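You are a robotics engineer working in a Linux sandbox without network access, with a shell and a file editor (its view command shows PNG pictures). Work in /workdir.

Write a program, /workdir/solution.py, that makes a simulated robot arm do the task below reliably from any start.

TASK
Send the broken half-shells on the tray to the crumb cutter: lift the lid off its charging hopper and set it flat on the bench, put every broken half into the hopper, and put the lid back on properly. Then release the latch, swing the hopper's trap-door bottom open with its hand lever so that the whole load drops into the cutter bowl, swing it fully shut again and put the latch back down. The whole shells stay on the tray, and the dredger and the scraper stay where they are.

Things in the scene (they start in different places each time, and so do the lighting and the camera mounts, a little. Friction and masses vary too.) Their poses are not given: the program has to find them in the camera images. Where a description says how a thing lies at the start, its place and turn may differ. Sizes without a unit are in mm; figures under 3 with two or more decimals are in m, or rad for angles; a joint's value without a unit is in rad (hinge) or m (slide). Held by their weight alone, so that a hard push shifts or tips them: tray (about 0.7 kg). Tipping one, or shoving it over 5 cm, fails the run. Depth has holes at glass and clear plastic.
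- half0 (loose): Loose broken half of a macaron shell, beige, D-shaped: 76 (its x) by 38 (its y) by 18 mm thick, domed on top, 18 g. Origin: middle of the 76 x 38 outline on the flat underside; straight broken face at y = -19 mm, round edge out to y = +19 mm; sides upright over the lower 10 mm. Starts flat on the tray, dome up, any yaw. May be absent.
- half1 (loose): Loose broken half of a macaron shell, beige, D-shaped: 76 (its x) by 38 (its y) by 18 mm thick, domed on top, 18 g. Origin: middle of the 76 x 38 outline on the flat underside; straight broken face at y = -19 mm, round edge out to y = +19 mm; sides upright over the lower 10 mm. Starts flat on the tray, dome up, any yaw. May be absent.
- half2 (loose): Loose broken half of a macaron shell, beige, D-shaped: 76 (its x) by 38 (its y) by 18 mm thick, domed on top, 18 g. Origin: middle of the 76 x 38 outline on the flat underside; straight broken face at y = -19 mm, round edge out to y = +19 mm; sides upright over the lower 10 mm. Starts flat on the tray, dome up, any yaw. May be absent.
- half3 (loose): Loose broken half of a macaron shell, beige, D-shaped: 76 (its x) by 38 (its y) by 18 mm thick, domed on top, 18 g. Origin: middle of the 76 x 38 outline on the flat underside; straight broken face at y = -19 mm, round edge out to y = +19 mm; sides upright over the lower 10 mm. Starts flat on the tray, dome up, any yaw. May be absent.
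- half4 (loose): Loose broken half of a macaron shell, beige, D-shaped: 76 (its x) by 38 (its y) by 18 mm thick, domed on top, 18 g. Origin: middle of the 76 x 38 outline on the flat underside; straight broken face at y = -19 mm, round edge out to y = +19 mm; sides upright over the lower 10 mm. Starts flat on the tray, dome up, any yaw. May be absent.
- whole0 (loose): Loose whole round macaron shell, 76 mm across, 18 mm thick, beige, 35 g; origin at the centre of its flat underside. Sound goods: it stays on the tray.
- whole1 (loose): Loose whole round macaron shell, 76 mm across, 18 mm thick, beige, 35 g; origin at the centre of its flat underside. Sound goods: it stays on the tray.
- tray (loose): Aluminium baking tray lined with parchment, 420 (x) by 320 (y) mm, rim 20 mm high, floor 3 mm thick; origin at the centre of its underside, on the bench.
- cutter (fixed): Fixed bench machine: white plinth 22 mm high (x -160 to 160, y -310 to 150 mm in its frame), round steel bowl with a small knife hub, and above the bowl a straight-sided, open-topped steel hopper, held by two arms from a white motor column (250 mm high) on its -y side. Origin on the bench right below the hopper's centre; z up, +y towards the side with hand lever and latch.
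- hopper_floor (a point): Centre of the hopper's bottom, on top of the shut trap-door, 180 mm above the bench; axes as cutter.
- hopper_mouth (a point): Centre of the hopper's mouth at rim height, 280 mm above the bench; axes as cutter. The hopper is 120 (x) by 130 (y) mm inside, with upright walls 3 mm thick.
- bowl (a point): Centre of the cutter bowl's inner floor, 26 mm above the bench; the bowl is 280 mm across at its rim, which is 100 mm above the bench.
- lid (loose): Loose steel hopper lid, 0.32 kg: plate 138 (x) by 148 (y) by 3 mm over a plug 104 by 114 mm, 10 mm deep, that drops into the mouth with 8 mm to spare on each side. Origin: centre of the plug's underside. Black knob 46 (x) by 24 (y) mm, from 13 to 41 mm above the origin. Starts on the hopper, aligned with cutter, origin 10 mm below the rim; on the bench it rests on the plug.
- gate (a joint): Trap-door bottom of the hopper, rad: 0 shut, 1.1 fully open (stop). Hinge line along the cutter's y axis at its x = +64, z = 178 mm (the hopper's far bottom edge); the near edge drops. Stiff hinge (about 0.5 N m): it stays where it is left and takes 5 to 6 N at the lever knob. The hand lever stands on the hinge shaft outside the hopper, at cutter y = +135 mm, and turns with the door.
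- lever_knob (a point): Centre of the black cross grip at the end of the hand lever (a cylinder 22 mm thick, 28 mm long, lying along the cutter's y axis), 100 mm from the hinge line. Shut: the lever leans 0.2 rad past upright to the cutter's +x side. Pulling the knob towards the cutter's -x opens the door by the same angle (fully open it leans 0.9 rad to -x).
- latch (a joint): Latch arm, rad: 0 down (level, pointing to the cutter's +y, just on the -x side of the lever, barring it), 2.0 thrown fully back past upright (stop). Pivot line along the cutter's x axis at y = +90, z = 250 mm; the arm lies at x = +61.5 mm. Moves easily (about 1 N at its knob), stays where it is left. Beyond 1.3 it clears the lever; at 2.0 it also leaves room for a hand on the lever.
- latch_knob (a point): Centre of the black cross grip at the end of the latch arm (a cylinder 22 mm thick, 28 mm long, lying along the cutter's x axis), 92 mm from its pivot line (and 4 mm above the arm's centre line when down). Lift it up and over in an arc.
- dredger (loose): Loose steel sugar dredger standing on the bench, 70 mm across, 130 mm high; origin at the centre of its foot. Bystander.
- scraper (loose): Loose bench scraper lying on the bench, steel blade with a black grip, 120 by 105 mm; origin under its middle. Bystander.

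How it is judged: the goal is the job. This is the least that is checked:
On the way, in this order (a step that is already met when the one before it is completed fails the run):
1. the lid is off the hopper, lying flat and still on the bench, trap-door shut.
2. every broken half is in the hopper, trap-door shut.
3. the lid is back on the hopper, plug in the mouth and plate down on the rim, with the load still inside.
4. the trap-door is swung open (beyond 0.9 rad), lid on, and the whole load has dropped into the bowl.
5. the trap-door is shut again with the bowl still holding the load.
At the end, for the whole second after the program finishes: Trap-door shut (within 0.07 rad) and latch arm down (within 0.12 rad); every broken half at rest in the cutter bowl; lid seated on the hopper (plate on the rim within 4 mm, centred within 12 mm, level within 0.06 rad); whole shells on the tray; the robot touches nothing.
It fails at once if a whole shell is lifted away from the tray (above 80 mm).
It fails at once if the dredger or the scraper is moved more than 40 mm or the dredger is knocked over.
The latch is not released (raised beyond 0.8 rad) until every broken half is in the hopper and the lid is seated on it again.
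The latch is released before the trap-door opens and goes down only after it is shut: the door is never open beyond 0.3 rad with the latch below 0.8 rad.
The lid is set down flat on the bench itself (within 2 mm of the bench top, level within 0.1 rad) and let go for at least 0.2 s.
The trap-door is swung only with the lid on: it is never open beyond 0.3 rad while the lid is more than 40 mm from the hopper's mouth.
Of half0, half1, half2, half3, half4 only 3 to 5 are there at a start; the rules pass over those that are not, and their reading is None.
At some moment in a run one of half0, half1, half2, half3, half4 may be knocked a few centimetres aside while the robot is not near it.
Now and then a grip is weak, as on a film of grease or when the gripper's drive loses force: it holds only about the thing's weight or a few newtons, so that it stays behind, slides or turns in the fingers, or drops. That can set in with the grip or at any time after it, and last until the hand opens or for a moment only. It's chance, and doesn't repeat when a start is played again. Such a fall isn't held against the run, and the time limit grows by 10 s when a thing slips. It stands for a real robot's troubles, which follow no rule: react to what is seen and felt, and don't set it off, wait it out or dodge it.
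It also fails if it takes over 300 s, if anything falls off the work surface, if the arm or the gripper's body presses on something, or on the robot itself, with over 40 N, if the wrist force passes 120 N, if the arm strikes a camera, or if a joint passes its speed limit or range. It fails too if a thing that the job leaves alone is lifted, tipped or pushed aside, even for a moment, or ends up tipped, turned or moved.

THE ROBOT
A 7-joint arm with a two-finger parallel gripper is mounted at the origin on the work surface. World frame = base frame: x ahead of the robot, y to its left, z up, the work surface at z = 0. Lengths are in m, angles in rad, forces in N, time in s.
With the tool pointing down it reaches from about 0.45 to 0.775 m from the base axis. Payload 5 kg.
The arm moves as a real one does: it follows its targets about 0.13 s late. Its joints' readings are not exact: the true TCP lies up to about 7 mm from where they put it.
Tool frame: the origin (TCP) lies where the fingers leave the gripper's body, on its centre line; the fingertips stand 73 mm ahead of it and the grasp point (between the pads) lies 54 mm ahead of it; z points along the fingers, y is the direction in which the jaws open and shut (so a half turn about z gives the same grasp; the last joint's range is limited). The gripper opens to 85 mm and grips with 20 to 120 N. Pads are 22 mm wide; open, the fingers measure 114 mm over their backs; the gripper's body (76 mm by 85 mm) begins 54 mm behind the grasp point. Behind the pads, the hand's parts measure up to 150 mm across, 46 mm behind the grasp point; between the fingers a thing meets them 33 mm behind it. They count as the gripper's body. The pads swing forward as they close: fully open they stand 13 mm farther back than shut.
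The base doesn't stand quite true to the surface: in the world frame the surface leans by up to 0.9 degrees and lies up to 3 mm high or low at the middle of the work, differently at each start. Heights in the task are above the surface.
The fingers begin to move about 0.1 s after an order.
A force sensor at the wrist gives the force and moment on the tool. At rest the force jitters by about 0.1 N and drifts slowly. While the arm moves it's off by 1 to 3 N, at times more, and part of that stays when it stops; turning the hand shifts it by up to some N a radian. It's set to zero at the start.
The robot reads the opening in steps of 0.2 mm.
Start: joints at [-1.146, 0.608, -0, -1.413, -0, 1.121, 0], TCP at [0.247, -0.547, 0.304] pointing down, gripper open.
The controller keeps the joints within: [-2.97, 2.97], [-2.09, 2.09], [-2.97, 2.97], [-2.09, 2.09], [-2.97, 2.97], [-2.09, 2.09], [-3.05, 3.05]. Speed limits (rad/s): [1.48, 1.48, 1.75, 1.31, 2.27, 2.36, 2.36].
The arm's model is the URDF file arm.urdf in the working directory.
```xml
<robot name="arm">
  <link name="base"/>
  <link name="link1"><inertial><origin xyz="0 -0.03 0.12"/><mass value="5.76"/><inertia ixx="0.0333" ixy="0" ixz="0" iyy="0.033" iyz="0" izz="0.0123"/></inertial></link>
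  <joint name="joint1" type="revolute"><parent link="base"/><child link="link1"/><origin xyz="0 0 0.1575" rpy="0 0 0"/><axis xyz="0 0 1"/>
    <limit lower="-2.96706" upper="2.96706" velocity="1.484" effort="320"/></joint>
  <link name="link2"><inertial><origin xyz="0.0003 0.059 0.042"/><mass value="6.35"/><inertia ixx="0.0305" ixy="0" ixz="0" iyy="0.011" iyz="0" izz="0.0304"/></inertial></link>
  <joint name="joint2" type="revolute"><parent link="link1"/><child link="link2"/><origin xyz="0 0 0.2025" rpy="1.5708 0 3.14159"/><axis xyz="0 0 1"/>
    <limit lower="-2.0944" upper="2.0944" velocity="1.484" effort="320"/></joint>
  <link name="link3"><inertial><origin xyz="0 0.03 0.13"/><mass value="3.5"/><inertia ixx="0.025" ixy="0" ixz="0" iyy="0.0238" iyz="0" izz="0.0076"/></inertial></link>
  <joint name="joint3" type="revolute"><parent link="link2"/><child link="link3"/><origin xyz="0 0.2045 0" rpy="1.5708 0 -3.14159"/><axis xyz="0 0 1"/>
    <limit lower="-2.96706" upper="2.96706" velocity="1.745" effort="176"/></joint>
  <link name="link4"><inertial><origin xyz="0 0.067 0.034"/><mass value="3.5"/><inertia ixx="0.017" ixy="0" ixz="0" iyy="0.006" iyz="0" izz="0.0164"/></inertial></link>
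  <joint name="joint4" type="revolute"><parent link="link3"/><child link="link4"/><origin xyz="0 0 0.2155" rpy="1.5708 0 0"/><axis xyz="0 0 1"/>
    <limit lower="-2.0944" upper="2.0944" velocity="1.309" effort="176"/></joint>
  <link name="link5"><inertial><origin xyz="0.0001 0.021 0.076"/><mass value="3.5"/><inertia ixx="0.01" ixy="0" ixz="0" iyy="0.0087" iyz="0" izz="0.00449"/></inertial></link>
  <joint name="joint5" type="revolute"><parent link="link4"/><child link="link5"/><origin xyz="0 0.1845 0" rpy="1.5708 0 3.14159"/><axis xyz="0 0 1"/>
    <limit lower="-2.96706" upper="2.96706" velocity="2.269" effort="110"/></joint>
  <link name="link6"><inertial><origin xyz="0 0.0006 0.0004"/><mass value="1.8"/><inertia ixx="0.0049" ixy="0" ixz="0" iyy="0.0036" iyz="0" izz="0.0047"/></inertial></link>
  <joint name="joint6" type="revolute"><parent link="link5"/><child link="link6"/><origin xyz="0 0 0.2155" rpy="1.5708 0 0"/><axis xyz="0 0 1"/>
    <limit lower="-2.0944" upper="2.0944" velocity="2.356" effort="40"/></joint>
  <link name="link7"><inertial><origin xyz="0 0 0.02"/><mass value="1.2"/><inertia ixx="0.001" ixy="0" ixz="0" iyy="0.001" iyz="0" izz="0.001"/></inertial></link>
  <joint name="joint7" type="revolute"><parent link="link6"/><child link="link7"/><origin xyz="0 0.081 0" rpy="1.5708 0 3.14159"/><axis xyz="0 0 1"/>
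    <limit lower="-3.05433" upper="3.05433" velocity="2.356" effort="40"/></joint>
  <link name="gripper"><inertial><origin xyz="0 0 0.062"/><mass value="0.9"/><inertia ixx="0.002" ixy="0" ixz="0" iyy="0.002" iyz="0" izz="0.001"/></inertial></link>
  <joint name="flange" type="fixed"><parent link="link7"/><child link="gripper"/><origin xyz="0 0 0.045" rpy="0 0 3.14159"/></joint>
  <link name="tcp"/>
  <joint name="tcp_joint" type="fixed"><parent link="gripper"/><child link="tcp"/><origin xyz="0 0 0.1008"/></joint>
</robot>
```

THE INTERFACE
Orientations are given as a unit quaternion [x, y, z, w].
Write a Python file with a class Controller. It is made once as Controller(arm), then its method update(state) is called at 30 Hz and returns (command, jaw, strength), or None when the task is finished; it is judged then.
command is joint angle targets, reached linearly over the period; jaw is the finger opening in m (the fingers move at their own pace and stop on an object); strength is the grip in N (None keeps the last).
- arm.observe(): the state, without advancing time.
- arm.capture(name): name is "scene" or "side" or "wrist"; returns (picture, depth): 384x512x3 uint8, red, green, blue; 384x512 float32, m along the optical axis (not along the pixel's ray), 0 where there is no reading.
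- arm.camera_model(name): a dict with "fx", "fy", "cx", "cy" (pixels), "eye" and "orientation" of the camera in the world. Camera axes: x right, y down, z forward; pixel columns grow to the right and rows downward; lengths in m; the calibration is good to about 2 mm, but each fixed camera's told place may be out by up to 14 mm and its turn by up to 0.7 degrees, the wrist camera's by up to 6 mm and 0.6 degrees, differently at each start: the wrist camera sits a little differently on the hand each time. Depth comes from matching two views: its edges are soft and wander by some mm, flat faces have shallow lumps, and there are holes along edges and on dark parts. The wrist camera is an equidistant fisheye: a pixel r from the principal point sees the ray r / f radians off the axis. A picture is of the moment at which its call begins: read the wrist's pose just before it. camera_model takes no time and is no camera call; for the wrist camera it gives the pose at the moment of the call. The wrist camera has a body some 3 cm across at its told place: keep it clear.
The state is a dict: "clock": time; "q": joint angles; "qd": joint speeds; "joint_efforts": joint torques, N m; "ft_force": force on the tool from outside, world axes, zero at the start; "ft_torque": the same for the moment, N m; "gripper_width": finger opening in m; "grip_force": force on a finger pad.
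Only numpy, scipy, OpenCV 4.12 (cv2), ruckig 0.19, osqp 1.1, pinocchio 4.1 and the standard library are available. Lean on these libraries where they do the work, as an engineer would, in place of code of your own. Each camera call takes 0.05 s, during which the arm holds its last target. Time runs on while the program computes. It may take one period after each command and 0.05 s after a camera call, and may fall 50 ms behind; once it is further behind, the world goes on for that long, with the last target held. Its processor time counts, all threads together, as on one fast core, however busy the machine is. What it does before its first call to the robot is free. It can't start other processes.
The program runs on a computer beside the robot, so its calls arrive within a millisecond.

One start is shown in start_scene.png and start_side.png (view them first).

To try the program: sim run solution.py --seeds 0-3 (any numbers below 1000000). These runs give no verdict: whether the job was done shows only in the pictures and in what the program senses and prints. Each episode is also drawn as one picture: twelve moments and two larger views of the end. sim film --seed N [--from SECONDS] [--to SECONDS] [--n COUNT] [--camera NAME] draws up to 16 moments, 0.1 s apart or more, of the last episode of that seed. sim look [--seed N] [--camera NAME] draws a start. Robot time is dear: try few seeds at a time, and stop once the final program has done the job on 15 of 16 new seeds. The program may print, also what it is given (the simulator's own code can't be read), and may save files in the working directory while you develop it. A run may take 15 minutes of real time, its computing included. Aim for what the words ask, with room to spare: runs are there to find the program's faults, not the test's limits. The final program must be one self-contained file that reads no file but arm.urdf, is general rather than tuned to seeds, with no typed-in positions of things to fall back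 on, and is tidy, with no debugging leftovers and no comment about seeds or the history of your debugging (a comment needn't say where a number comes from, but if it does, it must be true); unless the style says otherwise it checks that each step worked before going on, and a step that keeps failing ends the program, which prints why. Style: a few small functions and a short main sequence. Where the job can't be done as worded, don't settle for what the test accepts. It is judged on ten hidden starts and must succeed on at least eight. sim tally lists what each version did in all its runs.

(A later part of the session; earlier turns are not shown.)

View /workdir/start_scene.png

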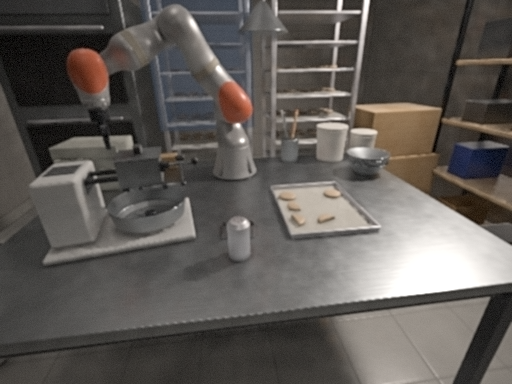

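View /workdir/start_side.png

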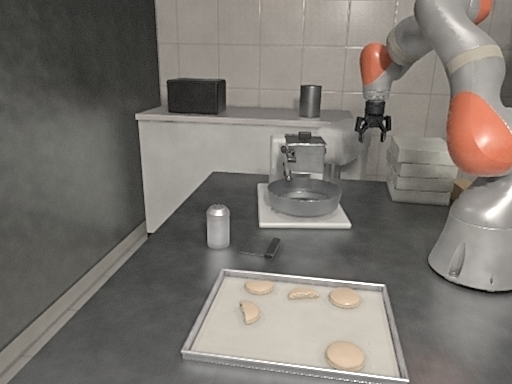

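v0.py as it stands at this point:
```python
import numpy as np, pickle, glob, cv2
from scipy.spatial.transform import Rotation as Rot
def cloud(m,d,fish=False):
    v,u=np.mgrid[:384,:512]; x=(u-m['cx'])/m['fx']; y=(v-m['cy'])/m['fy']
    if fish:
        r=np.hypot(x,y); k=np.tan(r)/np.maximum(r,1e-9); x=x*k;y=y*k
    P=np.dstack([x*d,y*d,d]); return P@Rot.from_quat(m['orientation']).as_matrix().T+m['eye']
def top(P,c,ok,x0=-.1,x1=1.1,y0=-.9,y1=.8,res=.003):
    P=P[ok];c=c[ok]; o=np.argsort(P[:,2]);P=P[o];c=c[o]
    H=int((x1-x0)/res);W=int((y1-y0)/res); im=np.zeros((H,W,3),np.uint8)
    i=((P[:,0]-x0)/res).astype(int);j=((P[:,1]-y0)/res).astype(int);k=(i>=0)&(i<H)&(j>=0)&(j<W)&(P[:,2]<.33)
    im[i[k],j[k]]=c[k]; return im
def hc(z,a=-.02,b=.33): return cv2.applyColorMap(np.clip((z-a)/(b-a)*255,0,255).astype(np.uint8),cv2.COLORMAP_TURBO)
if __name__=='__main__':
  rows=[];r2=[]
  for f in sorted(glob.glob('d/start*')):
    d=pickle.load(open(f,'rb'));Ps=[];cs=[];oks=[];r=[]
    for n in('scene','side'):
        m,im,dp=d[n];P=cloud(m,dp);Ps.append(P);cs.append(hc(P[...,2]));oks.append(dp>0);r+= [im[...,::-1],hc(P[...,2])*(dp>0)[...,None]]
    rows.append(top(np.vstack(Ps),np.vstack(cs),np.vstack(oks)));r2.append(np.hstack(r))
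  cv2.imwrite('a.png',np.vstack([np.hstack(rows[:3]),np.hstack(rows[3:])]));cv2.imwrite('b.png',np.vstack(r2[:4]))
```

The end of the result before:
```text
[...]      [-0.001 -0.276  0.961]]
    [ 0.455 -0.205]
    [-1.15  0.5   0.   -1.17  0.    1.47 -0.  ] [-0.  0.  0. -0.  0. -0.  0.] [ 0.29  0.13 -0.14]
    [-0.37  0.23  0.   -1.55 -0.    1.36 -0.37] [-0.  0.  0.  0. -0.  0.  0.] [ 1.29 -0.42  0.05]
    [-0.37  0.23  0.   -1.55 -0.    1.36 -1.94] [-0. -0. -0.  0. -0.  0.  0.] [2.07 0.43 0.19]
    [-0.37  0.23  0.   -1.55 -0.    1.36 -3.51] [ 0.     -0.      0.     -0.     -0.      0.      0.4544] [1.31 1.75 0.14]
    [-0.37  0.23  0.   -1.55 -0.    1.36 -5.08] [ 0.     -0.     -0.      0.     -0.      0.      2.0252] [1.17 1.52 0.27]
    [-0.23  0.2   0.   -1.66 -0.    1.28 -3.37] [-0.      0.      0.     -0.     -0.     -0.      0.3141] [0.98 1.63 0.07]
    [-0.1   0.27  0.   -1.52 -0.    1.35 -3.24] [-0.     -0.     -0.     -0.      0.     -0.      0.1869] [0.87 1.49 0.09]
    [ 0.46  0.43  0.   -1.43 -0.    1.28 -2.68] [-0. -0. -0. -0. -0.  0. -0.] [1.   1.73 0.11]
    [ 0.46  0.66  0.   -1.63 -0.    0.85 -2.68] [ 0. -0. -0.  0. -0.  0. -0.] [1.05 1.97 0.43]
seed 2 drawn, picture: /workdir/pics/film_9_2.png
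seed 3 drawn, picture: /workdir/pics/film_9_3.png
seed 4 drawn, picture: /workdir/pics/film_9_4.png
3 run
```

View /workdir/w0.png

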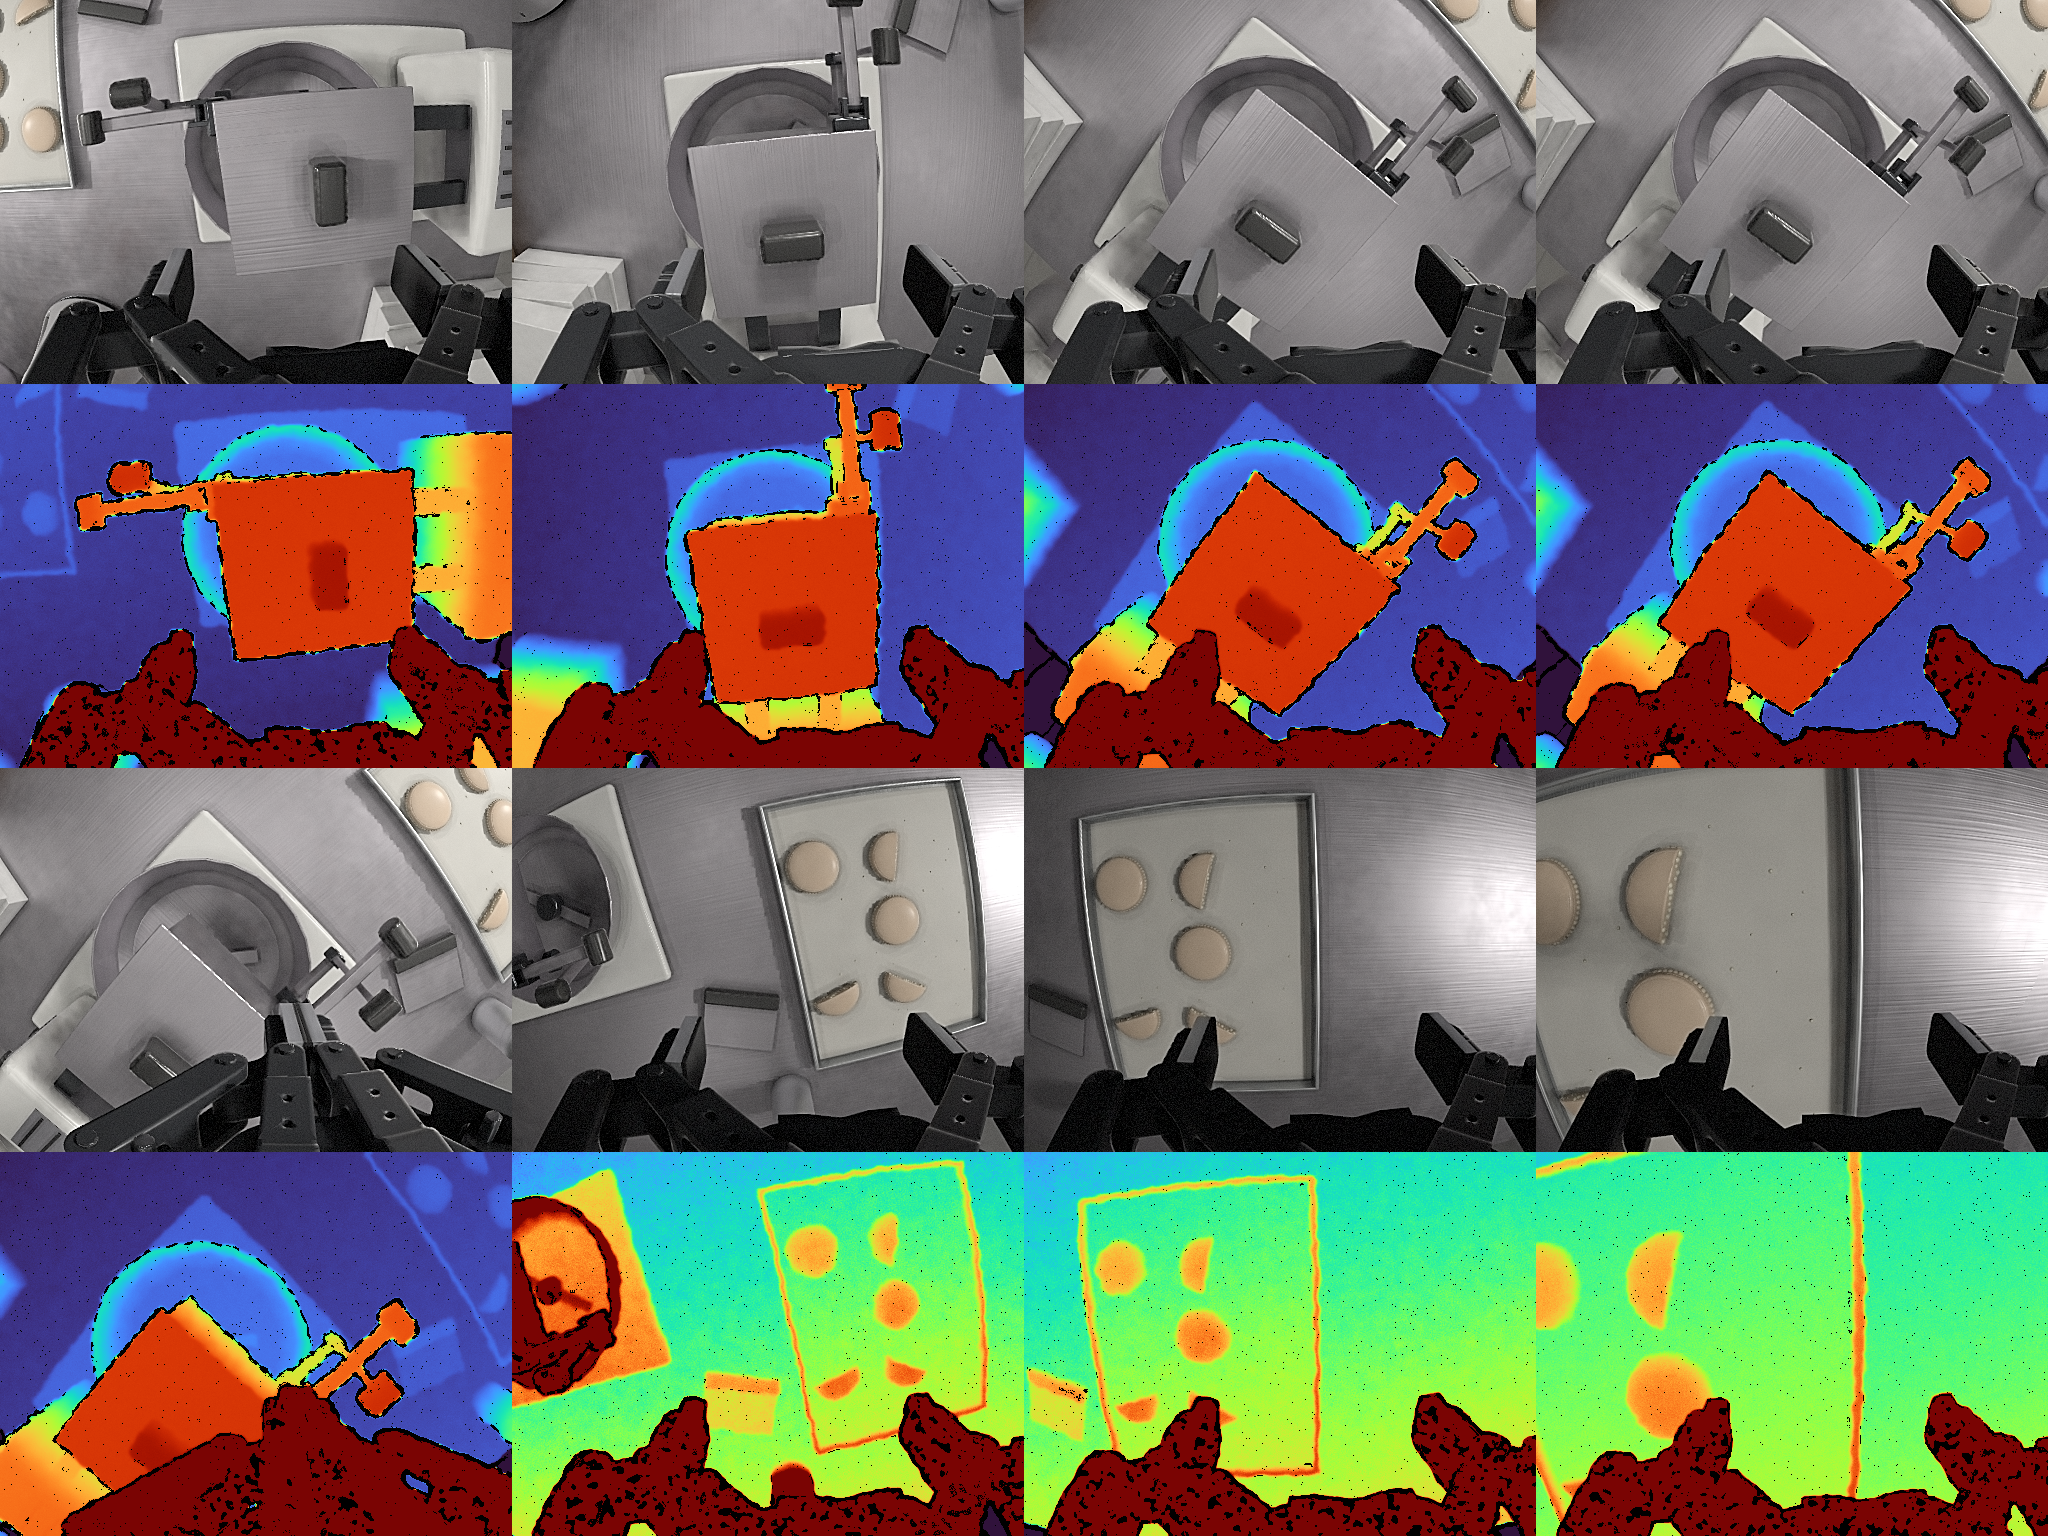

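```bash
cd /workdir; cat > v2.py <<'E'
from v0 import *
np.set_printoptions(precision=4,suppress=True)
def plane(Q,tol=.004):
    A=np.c_[Q[:,:2],np.ones(len(Q))];k=abs(Q[:,2]-np.median(Q[:,2]))<.012
    for _ in range(6):
        c=np.linalg.lstsq(A[k],Q[k,2],rcond=None)[0];k=abs(A@c-Q[:,2])<tol
    return c,(A@c-Q[:,2])[k].std()
ims=[]
for f in sorted(glob.glob('d/w_*')):
    print(f);d=pickle.load(open(f,'rb'))[2:]
    for i,(n,m,T,im,dp) in enumerate(d):
        P=cloud(m,dp,True);ok=dp>0;Q=P[ok&(abs(P[...,2])<.02)];c,s=plane(Q);print(i,'bench',c[:2],'z@',(c@[.5,-.1,1]).round(4),s.round(4),end=' ')
        if i<4:
            z=np.median(P[ok&(abs(P[...,2]-.283)<.015)][:,2]);k=(ok&(abs(P[...,2]-z)<.005)).astype(np.uint8)
            k=cv2.morphologyEx(k,cv2.MORPH_CLOSE,np.ones((3,3)));k=cv2.morphologyEx(k,cv2.MORPH_OPEN,np.ones((9,9)))
            _,l,st,_=cv2.connectedComponentsWithStats(k);k=(l==1+st[1:,4].argmax())&ok&(abs(P[...,2]-z)<.005)
            r=cv2.minAreaRect(P[k][:,:2].astype(np.float32)*1000);kn=P[ok&(abs(P[...,2]-z-.028)<.005)];r2=cv2.minAreaRect(kn[np.hypot(*(kn[:,:2]-np.array(r[0])/1000).T)<.04][:,:2].astype(np.float32)*1000)
            print('lid',z.round(4),plane(P[k],.002)[0][:2],np.r_[r[0],r[1],r[2]].round(1),np.r_[r2[0],r2[1]].round(1),end='')
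            if i==0:
                a=np.radians((r[2]+45)%90-45);R=Rot.from_euler('z',a).as_matrix();o=np.r_[np.array(r[0])/1000,z-.283]
            L=(P-o)@R
            if i<3:ims.append(top(L,hc(L[...,2],.2,.32),ok,-.11,.13,-.13,.22,.0008))
        print()
cv2.imwrite('a.png',np.vstack([np.hstack(ims[i:i+3]) for i in(0,3,6)]))
E
python3 v2.py
```

View /workdir/a.png

View /workdir/pics/film_9_3.png

```text
d/w_0.415_-0.385.pkl
0 bench [0.0214 0.0044] z@ 0.0027 0.0015 lid 0.2833 [0.0191 0.0025] [ 417.1 -391.8  137.5  149.8    6. ] [ 417.6 -391.4   45.    24. ]
1 bench [ 0.0202 -0.0047] z@ -0.0 0.0011 lid 0.2834 [ 0.0199 -0.0044] [ 419.1 -392.8  138.8  150.5    5.9] [ 418.8 -390.7   44.9   24.9]
2 bench [ 0.0238 -0.0042] z@ 0.0006 0.0013 lid 0.2833 [ 0.0239 -0.0055] [ 420.6 -391.8  139.6  149.7    6.9] [ 419.  -401.6   44.9   48.1]
3 bench [ 0.0239 -0.0044] z@ 0.0005 0.0013 lid 0.2833 [ 0.0239 -0.006 ] [ 420.2 -391.4  140.   149.6    6.5] [ 418.3 -389.9   44.9   24.4]
4 bench [ 0.0247 -0.0018] z@ 0.0017 0.0014 
5 bench [0.0285 0.0042] z@ 0.0027 0.0018 
6 bench [0.0276 0.0051] z@ 0.0028 0.0018 
7 bench [ 0.0276 -0.0036] z@ 0.0069 0.0012 
d/w_0.435_-0.375.pkl
0 bench [ 0.0105 -0.0001] z@ 0.0032 0.0012 lid 0.2841 [ 0.0103 -0.0005] [ 446.8 -386.   136.1  147.2    3.2] [ 448.1 -385.2   43.8   24.3]
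1 bench [0.0173 0.0041] z@ 0.0045 0.0011 lid 0.284 [0.0171 0.0047] [ 455.1 -388.7  135.9  148.4    3. ] [ 454.2 -388.    43.9   24.9]
2 bench [0.0162 0.0092] z@ 0.0056 0.0011 lid 0.2838 [0.0164 0.0088] [ 458.8 -385.1  137.7  149.     3.2] [ 456.  -384.3   45.    24.1]
3 bench [0.0163 0.0092] z@ 0.0056 0.0011 lid 0.2838 [0.0161 0.0086] [ 458.6 -384.9  139.2  147.4    3.3] [ 456.3 -384.1   44.8   23.9]
4 bench [0.0162 0.0113] z@ 0.0057 0.0011 
5 bench [0.0148 0.0208] z@ 0.0049 0.0015 
6 bench [0.0117 0.0233] z@ 0.0012 0.0019 
7 bench [0.0116 0.0282] z@ -0.0003 0.0014 
d/w_0.455_-0.205.pkl
0 bench [-0.0014 -0.0022] z@ 0.0064 0.0015 lid 0.2885 [-0.0035 -0.004 ] [ 466.2 -204.1  137.9  148.2    6.6] [ 467.4 -203.3   45.3   23.5]
1 bench [ 0.0003 -0.0089] z@ 0.0056 0.0011 lid 0.2886 [-0.0007 -0.009 ] [ 467.8 -203.5  137.2  149.2    6.7] [ 468.  -201.4   43.1   24.6]
2 bench [ 0.0043 -0.0055] z@ 0.0063 0.0014 lid 0.2886 [ 0.0045 -0.0078] [ 467.9 -201.3  137.1  147.3    7.3] [ 469.4 -213.    44.1   51.3]
3 bench [ 0.0045 -0.0056] z@ 0.0063 0.0014 lid 0.2886 [ 0.0048 -0.0078] [ 468.1 -201.1  138.2  147.7    7.8] [ 465.9 -199.9   45.5   24.4]
4 bench [ 0.0029 -0.001 ] z@ 0.0061 0.0015 
5 bench [0.0054 0.0001] z@ 0.0062 0.0016 
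6 bench [0.0047 0.0041] z@ 0.0047 0.0019 
7 bench [0.0044 0.013 ] z@ 0.0021 0.0012
```

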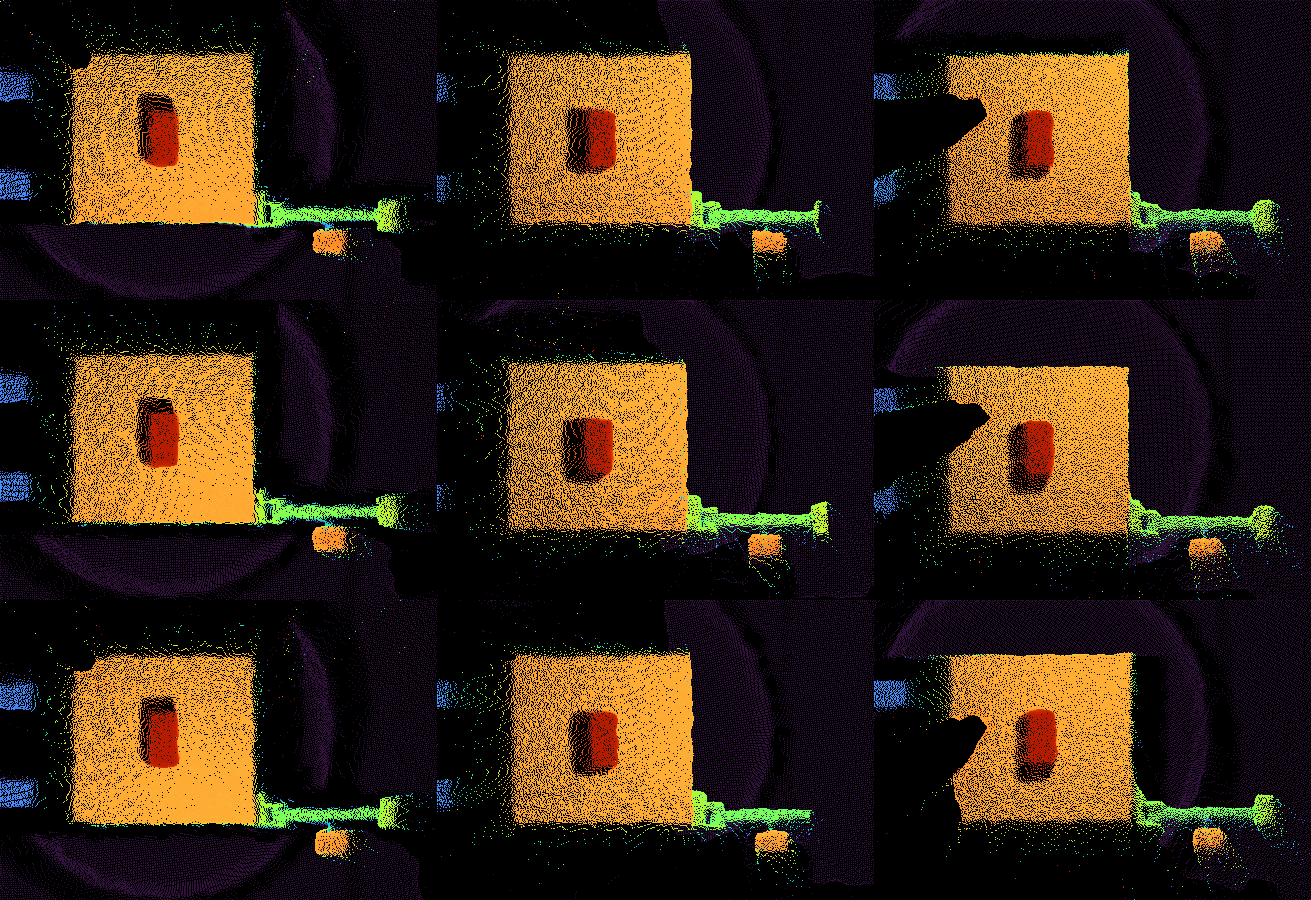

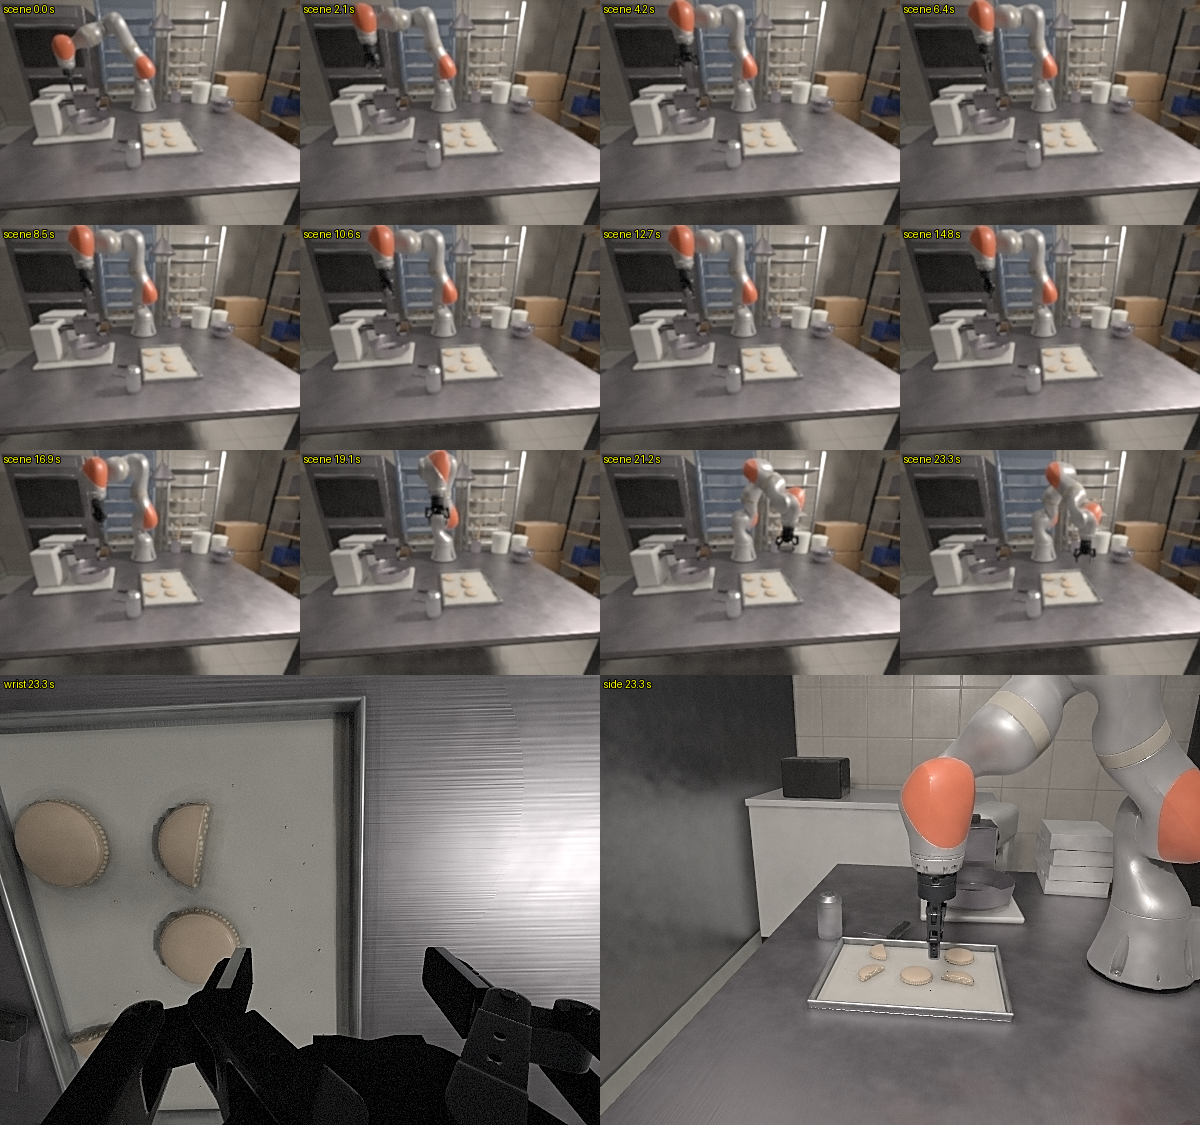

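```bash
cd /workdir; cat > v3.py <<'E'
from v0 import *
rows=[]
for f in sorted(glob.glob('d/w_*')):
    d=pickle.load(open(f,'rb'))[2:];r=[]
    for i in (5,7):
        n,m,T,im,dp=d[i];c=cv2.GaussianBlur(im,(3,3),0).astype(np.float32)
        w=(c[...,0]-c[...,2])/(c[...,0]+c[...,2]+20);g=(c[...,0]-c[...,1])/(c[...,0]+c[...,1]+20)
        r+=[hc(w,-.05,.25),hc(g,-.05,.12)]
    rows.append(np.hstack(r))
cv2.imwrite('a.png',np.vstack(rows))
E
python3 v3.py
```

View /workdir/a.png

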